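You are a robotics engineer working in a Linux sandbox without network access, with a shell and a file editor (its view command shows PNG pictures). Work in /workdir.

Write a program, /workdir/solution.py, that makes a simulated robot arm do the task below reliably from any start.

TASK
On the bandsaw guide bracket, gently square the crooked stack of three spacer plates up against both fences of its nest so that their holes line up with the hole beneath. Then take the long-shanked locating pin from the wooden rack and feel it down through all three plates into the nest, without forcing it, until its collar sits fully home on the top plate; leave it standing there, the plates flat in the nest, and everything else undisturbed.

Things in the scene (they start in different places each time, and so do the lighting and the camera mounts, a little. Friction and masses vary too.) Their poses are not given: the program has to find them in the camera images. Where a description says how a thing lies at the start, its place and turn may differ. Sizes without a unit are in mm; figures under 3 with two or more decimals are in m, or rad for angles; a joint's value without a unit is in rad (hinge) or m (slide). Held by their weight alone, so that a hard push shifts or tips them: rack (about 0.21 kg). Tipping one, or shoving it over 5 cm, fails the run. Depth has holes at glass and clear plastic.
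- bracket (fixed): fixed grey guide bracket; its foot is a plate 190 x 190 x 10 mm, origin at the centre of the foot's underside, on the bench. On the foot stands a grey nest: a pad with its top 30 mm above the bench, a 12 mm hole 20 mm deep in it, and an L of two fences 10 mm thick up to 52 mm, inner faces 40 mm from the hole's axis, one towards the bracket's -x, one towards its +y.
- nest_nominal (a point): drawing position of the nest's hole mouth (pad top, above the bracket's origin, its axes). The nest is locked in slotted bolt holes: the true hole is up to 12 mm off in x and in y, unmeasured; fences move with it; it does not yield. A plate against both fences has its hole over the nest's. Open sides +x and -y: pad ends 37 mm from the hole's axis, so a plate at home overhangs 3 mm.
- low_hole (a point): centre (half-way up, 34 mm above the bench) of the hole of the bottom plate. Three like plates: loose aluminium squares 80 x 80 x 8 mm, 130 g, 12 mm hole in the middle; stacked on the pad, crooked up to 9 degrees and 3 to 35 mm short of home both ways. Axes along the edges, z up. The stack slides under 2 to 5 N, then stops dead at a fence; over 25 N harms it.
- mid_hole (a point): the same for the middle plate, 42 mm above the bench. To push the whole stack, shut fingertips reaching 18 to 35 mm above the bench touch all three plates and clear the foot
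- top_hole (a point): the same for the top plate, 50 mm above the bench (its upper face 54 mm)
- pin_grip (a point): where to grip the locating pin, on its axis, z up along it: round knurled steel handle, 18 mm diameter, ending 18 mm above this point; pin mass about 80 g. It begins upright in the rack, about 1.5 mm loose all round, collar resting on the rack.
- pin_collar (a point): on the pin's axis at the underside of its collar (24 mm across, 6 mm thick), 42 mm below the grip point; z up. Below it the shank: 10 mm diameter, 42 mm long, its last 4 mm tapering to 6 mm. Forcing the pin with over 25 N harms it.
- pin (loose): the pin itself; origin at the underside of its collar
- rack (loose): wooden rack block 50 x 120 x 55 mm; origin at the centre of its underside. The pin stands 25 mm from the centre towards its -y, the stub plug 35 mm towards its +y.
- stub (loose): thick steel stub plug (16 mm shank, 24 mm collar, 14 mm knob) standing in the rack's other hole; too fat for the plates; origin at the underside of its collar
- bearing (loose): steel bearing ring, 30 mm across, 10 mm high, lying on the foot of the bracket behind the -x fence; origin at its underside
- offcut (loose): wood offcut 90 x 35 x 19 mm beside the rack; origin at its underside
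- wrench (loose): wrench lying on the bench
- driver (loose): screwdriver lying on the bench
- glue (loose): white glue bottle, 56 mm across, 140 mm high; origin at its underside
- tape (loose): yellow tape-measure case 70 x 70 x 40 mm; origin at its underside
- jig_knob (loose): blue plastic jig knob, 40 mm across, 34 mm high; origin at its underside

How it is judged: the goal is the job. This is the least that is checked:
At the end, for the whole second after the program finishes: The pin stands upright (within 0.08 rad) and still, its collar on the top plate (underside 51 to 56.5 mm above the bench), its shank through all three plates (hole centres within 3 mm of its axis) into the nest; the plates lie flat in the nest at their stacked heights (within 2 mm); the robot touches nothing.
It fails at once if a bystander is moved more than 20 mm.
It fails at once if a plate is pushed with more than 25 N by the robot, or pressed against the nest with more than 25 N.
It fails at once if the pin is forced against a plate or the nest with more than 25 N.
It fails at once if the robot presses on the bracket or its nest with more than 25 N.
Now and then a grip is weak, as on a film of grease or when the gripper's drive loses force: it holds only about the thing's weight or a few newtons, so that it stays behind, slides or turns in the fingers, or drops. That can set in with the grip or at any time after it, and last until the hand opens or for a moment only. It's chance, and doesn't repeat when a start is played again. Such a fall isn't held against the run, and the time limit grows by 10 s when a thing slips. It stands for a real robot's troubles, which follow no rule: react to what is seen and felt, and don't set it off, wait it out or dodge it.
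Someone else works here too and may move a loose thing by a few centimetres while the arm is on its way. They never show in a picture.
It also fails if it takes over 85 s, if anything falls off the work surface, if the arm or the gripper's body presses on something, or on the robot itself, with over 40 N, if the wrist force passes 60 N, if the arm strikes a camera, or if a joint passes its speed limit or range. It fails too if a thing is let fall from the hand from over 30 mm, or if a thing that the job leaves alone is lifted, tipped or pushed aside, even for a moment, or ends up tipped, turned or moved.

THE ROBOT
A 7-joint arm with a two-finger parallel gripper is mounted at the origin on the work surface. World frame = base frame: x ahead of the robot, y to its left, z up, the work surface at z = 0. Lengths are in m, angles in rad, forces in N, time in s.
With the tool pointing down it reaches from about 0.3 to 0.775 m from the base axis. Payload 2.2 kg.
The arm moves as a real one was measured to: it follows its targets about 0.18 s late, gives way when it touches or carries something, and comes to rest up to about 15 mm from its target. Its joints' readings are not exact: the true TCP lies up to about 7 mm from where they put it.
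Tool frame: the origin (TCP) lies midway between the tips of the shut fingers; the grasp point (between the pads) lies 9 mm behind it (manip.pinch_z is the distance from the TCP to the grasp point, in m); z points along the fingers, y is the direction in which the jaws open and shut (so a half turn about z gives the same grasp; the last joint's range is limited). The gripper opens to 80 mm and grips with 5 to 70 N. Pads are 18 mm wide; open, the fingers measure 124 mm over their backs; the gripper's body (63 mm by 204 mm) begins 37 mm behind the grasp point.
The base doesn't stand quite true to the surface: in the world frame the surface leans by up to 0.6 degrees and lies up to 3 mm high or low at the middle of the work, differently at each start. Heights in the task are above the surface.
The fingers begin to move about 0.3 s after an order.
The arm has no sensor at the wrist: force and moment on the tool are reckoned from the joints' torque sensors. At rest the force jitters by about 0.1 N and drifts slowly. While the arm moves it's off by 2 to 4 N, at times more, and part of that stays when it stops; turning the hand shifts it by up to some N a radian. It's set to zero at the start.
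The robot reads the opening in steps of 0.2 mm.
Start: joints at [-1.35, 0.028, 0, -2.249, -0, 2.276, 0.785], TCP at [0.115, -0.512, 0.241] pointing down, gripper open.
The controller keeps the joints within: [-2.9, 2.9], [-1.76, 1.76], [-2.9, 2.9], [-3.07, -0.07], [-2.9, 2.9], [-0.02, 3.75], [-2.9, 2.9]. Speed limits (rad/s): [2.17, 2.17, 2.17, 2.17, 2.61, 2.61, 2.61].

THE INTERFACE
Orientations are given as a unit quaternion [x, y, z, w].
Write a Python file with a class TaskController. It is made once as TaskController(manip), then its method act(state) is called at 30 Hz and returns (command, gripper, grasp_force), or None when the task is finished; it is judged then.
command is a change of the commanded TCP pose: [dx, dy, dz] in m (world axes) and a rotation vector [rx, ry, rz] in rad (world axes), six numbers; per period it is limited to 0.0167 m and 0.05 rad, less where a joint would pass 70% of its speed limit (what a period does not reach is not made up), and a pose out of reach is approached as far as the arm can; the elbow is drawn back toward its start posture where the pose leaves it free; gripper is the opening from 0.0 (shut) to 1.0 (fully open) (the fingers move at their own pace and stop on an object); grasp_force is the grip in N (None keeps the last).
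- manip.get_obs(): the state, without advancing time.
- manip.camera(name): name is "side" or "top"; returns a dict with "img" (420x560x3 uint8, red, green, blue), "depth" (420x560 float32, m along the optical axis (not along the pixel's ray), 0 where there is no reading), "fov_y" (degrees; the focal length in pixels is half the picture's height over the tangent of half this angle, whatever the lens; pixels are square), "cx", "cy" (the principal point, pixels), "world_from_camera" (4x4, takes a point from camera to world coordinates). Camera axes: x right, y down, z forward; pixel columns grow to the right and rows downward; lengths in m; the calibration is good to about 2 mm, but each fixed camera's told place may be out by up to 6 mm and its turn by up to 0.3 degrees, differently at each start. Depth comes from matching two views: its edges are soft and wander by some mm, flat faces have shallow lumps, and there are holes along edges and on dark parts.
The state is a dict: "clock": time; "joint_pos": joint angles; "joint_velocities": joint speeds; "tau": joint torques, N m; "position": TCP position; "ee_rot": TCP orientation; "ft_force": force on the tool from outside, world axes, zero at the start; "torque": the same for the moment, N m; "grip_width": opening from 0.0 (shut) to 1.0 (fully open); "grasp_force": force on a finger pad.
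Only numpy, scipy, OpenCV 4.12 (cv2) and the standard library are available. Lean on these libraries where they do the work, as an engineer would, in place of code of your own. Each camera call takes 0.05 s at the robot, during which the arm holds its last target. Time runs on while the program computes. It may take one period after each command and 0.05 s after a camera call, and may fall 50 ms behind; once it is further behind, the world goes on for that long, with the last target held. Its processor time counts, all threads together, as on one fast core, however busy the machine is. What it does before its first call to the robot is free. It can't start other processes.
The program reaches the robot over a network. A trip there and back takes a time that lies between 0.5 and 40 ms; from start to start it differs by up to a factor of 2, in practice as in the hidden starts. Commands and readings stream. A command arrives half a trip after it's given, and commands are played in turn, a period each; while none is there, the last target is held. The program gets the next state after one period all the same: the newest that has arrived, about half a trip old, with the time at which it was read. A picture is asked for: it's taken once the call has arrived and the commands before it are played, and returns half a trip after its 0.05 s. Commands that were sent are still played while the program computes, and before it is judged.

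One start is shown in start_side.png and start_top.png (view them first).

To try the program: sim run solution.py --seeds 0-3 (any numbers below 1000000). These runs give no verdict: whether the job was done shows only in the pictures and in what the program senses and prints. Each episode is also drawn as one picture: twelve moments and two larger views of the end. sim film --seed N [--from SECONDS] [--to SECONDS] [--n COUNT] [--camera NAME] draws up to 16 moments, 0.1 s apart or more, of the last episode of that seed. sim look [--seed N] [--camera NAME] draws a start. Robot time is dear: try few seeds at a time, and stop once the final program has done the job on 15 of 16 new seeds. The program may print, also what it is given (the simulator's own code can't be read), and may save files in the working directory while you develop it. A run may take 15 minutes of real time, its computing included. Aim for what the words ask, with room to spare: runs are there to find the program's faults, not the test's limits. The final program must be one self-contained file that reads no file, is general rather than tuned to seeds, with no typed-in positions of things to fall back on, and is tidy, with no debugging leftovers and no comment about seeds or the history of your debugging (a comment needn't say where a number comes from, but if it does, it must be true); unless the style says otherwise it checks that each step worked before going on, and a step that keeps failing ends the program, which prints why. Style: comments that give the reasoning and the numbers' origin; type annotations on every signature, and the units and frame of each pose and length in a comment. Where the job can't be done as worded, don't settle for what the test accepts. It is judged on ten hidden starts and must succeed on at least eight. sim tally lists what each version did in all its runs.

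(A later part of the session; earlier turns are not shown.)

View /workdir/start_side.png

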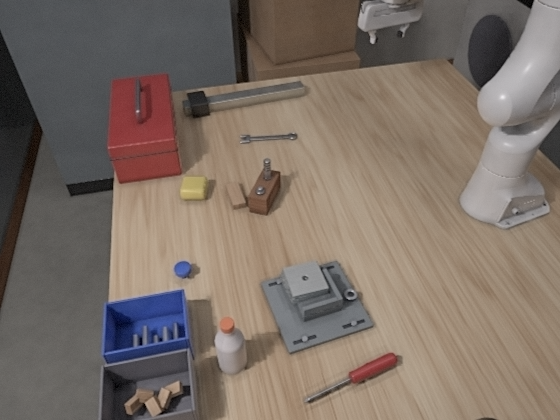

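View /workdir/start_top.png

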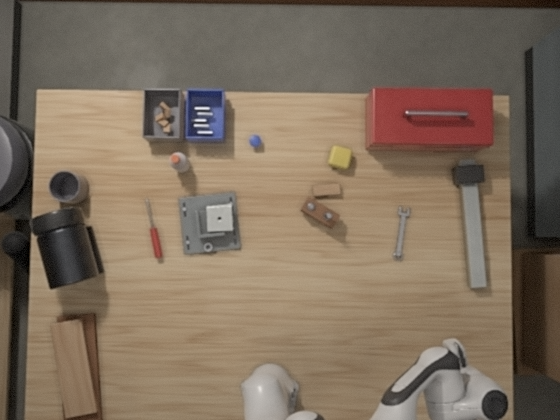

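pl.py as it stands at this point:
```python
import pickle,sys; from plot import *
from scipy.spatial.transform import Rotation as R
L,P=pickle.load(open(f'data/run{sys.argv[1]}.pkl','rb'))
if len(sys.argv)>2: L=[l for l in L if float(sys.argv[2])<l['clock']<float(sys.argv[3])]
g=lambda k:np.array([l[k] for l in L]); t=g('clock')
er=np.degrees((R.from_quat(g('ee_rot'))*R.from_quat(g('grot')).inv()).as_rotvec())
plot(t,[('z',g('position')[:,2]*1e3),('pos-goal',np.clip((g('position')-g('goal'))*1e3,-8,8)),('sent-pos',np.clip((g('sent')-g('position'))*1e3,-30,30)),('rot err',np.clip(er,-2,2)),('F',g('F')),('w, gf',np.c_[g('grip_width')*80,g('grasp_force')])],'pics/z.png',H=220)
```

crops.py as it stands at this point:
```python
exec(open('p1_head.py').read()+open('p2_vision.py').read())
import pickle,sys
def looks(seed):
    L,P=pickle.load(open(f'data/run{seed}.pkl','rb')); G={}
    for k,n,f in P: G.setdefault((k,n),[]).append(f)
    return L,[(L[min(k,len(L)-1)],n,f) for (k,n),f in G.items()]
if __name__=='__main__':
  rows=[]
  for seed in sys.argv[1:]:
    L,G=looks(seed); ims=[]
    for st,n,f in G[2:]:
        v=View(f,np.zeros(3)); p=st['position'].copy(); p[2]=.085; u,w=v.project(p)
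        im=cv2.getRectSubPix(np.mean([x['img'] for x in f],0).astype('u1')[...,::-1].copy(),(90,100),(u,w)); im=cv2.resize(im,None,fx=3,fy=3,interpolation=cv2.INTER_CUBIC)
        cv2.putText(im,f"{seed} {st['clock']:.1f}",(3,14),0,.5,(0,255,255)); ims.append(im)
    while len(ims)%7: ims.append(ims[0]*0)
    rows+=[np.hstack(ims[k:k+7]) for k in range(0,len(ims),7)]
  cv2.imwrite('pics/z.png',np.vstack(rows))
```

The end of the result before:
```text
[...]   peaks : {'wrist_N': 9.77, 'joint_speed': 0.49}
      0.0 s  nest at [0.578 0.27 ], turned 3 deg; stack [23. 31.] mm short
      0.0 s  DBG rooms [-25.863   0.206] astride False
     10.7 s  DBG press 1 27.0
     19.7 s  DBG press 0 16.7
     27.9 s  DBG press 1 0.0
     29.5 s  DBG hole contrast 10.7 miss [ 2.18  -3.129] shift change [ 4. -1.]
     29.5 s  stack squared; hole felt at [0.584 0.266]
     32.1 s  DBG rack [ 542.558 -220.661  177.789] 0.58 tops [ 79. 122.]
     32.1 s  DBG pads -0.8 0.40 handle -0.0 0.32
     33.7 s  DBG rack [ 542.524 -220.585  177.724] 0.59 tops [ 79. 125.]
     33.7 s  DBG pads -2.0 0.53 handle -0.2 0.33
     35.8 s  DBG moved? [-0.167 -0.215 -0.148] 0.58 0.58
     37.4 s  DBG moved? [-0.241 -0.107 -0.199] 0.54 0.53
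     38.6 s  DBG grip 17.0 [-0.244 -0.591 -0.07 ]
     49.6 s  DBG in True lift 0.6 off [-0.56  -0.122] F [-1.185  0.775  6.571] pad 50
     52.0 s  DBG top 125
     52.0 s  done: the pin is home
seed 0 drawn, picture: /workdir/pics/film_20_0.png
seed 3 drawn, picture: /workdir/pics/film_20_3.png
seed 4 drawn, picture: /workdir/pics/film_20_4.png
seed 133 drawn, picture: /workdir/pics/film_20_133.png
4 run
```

```bash
cd /workdir; sim film --seed 4 --from 26 --to 54 --n 16 --camera side; python3 pl.py 4 25 55; cp pics/z.png pics/z2.png; python3 crops.py 0 3 4
```

View /workdir/pics/part_4_0.png

View /workdir/pics/z2.png

View /workdir/pics/z.png

```text
picture: /workdir/pics/part_1_4.png
```

```text
The path /workdir/pics/part_4_0.png does not exist. Please provide a valid path.
```

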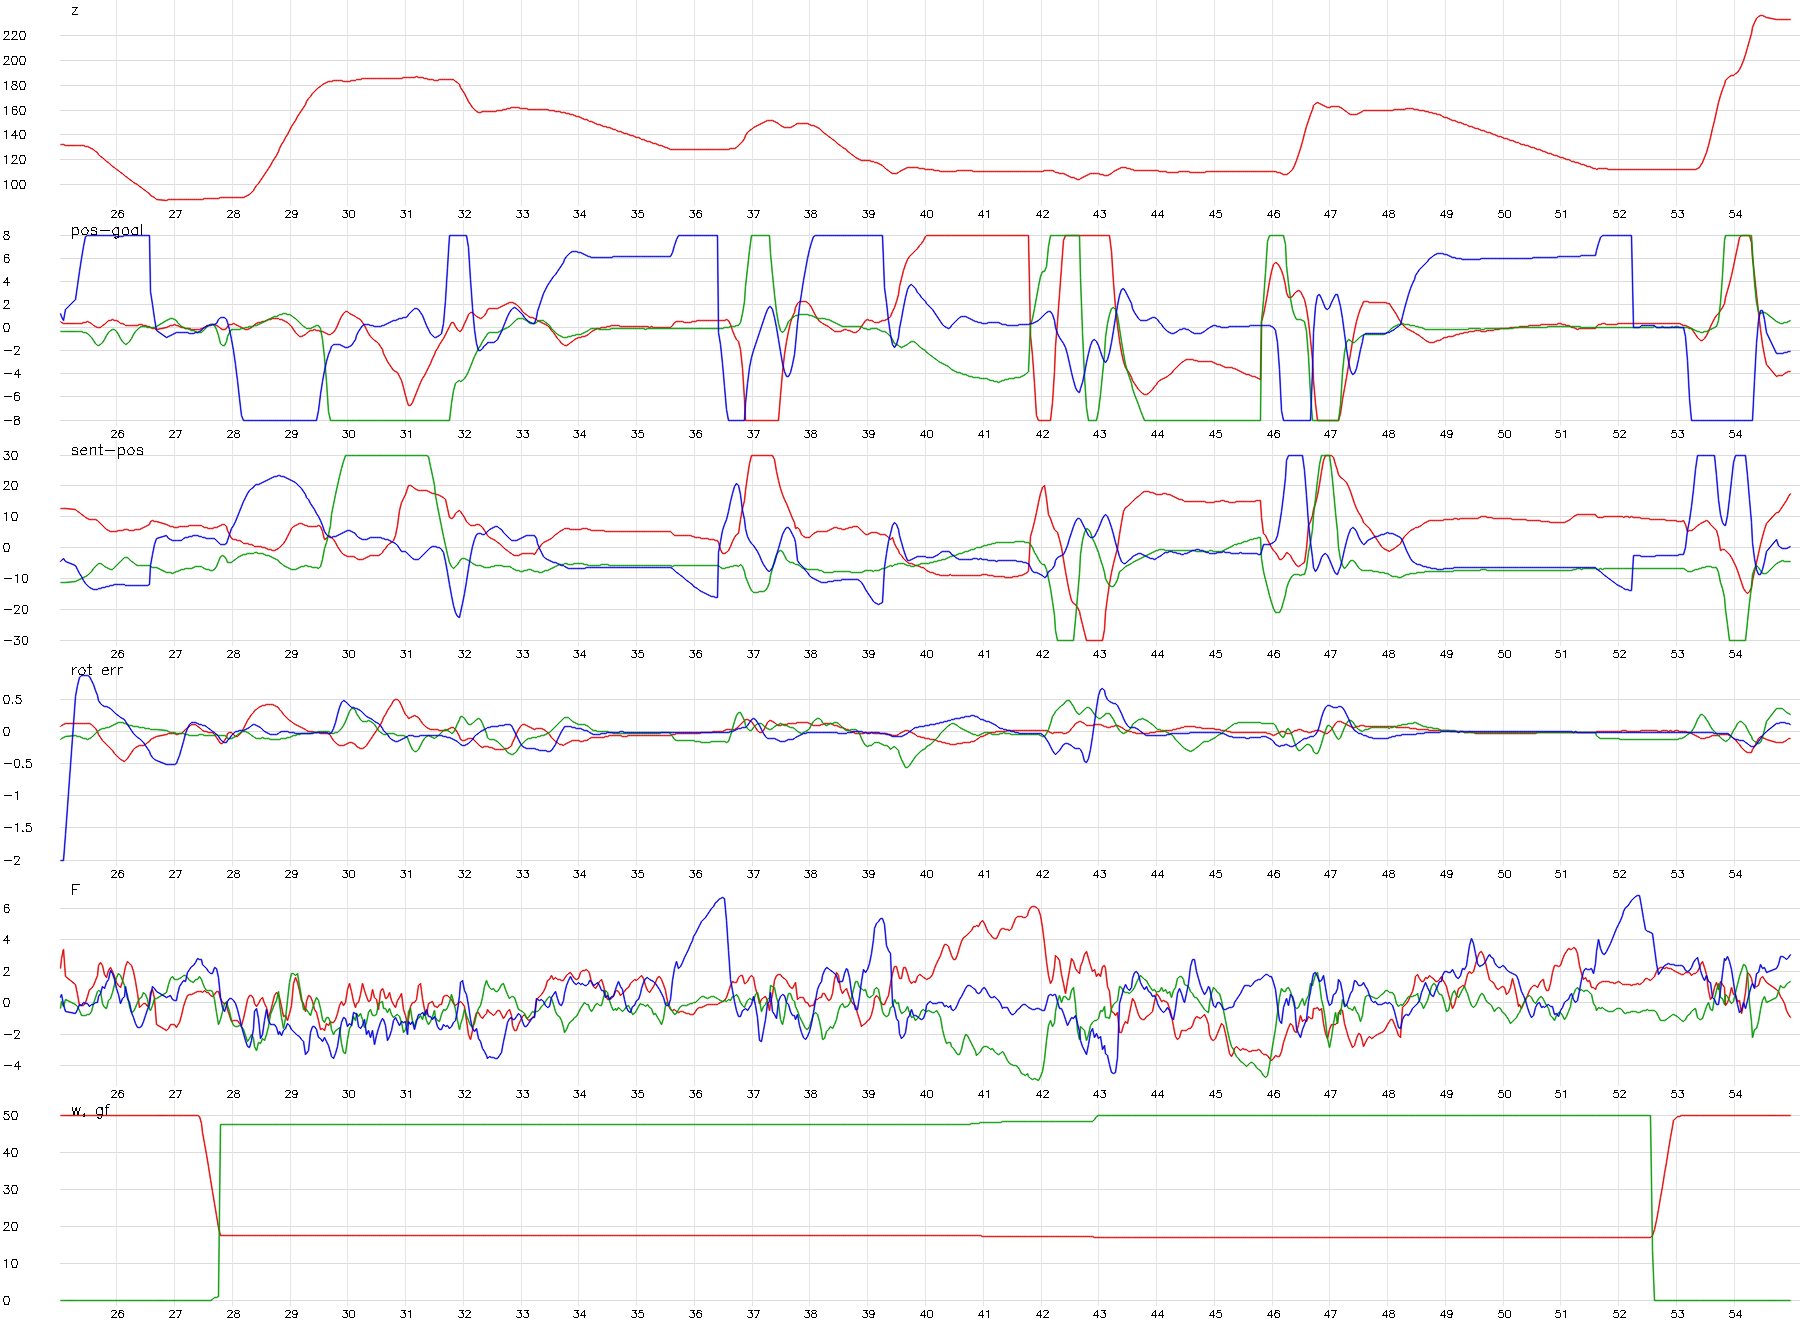

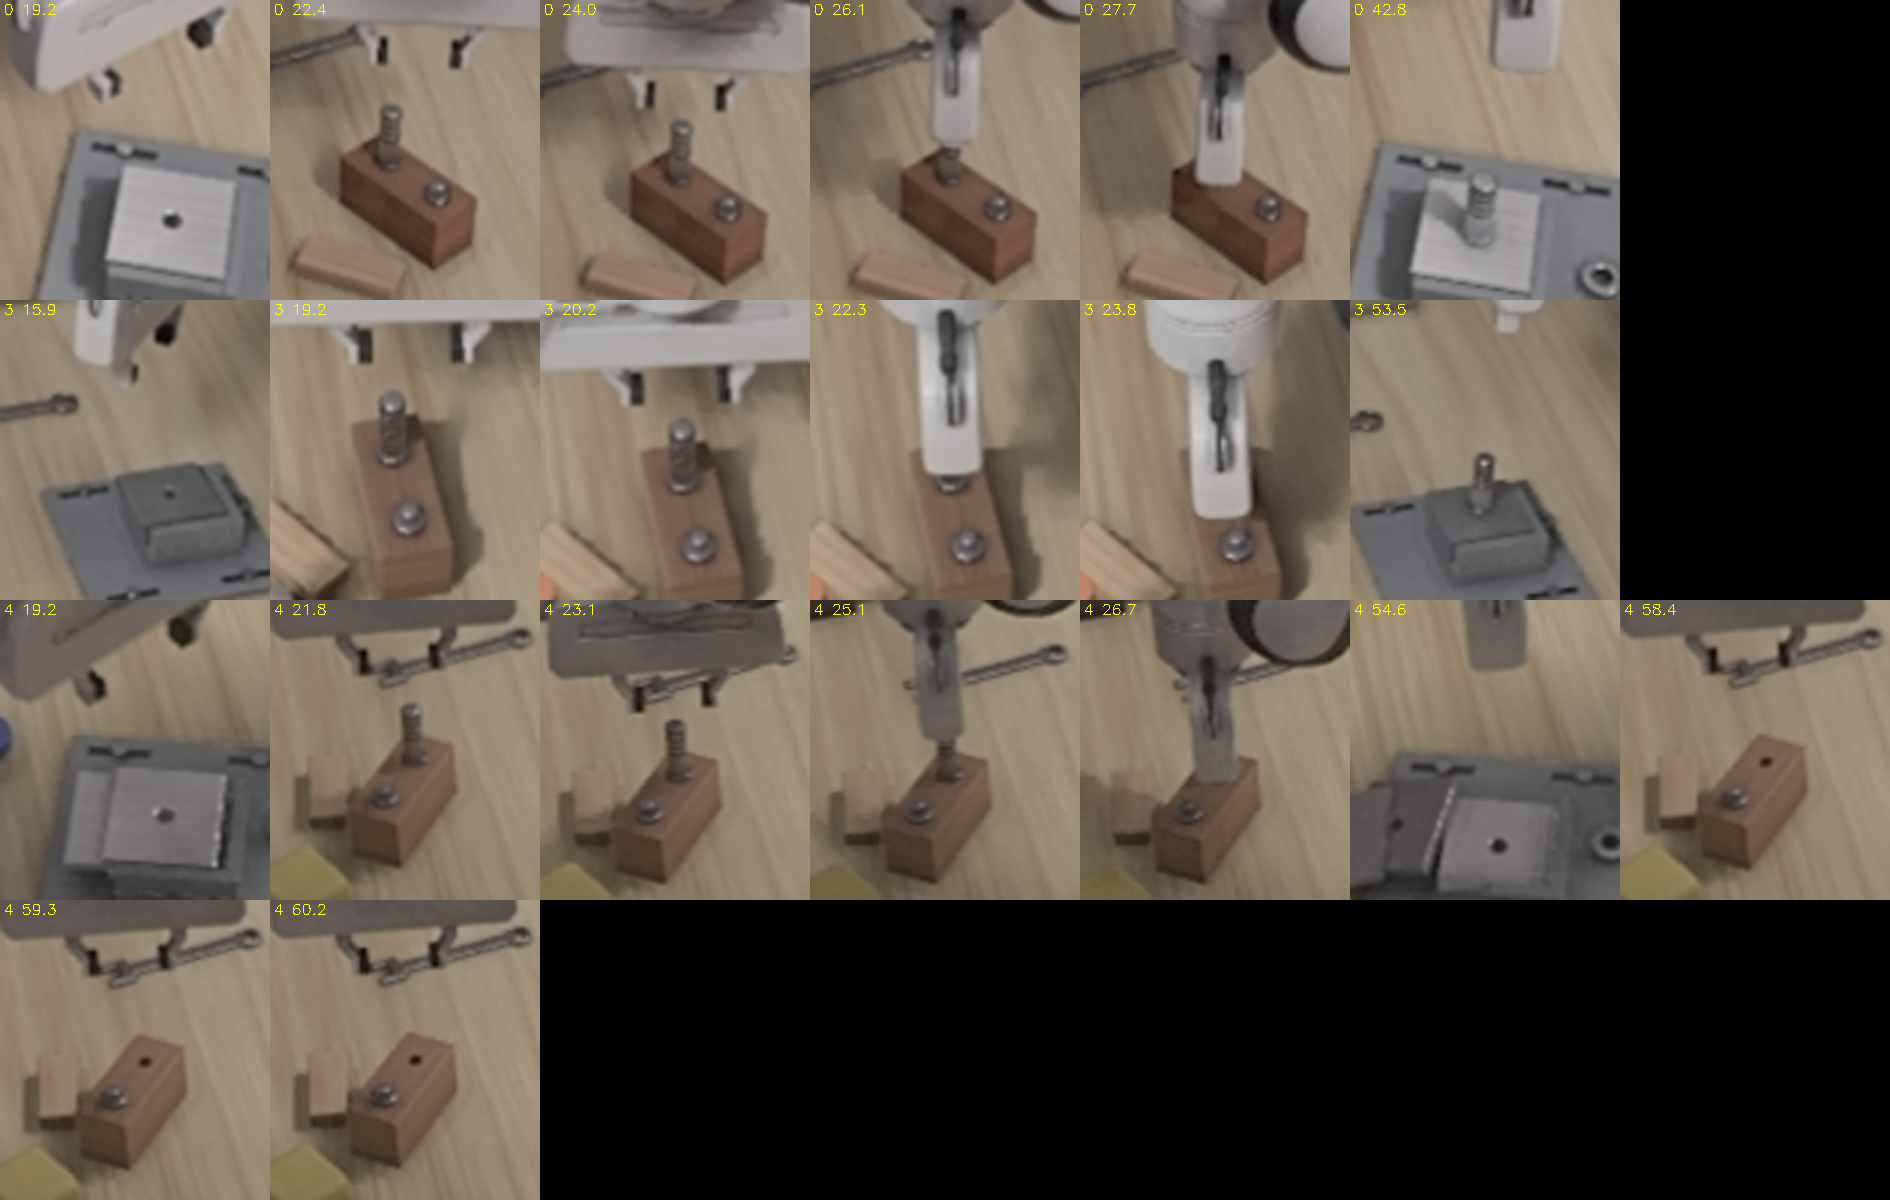

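```bash
cd /workdir; f=$(sim film --seed 4 --from 5 --to 20 --n 12 --camera side | sed 's/picture: //'); cp $f pics/z2.png; python3 pl.py 4 4 19
```

View /workdir/pics/z2.png

View /workdir/pics/z.png

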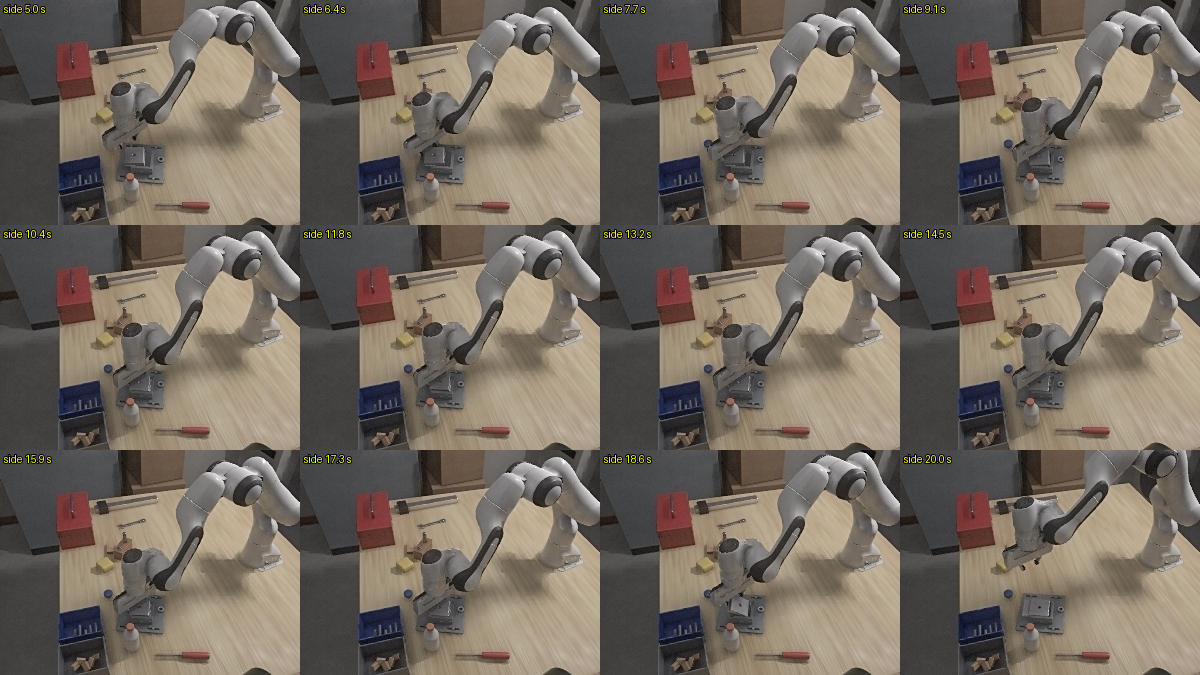

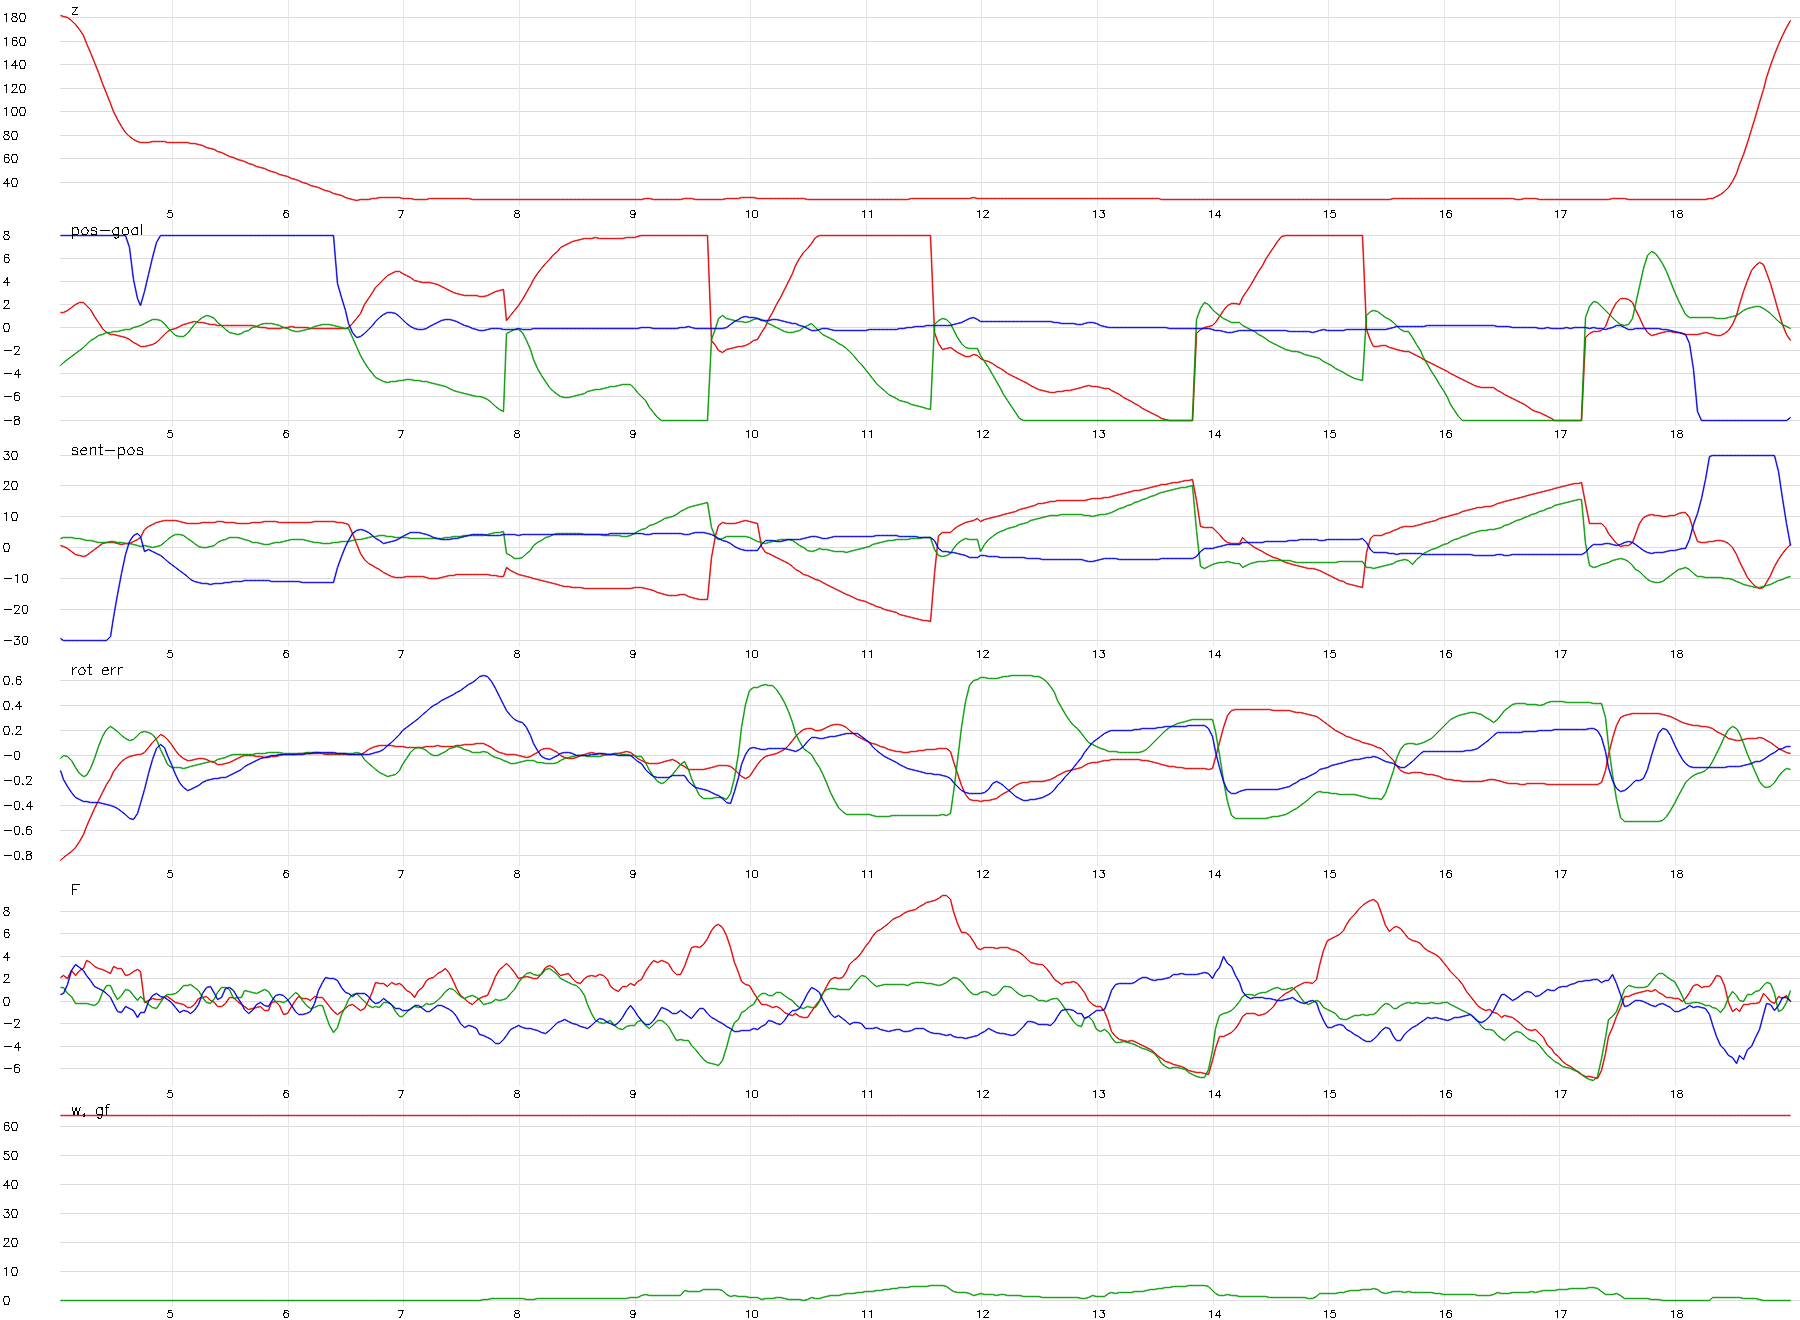

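```bash
cd /workdir; python3 pl.py 0 27 42; cat > t5.py <<'E'
from crops import *
np.set_printoptions(precision=2,suppress=True,linewidth=200)
rows=[]
for seed in (0,3,4,133):
    L,G=looks(seed); k=[i for i,l in enumerate(L) if l['grasp_force']>20][0]
    print(seed,'w',np.array([l['grip_width']*80 for l in L[k-8:k+3]]),'\n  gf',np.array([l['grasp_force'] for l in L[k-8:k+3]]),'\n  Fy',np.array([l['ft_force'][1] for l in L[k-8:k+3]]))
    pl=View(G[1][2]).plane; st,n,f=G[4]; v=View(f,pl); p=st['position']; a=v.across(p[:2])
    yy,zz=np.meshgrid(np.arange(-45,45,.25)*1e-3,np.arange(35,-105,-.25)*1e-3)
    pts=p+yy[...,None]*at_height(a,0)+zz[...,None]*UP
    px=v.project(pts).astype('f4'); rows.append(cv2.remap(np.mean([x['img'] for x in f],0).astype('u1')[...,::-1].copy(),px[...,0],px[...,1],cv2.INTER_CUBIC)); print(p, (v.origin[2]-.13)/np.linalg.norm(v.origin[:2]-p[:2]))
cv2.imwrite('pics/z2.png',np.hstack(rows))
E
python3 t5.py
```

View /workdir/pics/z.png

View /workdir/pics/z2.png

```text
0 w [42.43 39.28 36.13 32.74 29.34 26.19 22.79 19.64 16.97 16.97 16.97] 
  gf [ 0.    0.    0.    0.    0.    0.    0.    0.08 50.05 49.94 49.94] 
  Fy [-1.28 -1.66 -1.69 -1.64 -1.74 -1.78 -1.69 -1.97 -1.67 -1.69 -1.98]
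[ 0.48 -0.14  0.14] 0.7638188410776584
3 w [42.43 39.28 36.13 32.74 29.34 26.19 22.79 19.64 16.97 16.97 16.97] 
  gf [ 0.    0.    0.    0.    0.    0.    0.    0.12 50.12 50.   50.  ] 
  Fy [ 0.68  1.21  0.97  0.78  0.85  1.26  1.09  0.75  0.3  -0.08  0.36]
[0.62 0.17 0.14] 1.1168152968898095
4 w [42.43 39.28 36.13 32.74 29.34 26.19 22.79 19.64 17.46 17.46 17.46] 
  gf [ 0.    0.    0.    0.    0.03  0.58  0.61  0.93 47.53 47.42 47.41] 
  Fy [ 0.7   0.33  0.63  0.67  0.23 -1.02 -1.81 -1.93 -0.1  -0.33 -0.32]
[ 0.63 -0.23  0.15] 0.7433156303868353
133 w [43.16 40.01 36.86 33.46 30.31 26.92 23.76 20.37 17.22 16.97 16.97] 
  gf [ 0.    0.    0.    0.    0.    0.    0.    0.1  34.31 49.6  49.6 ] 
  Fy [-0.54 -0.24 -0.29 -0.59 -1.36 -1.34 -1.47 -1.88 -3.34 -2.13 -1.85]
[ 0.55 -0.24  0.15] 0.6781677209394272
```

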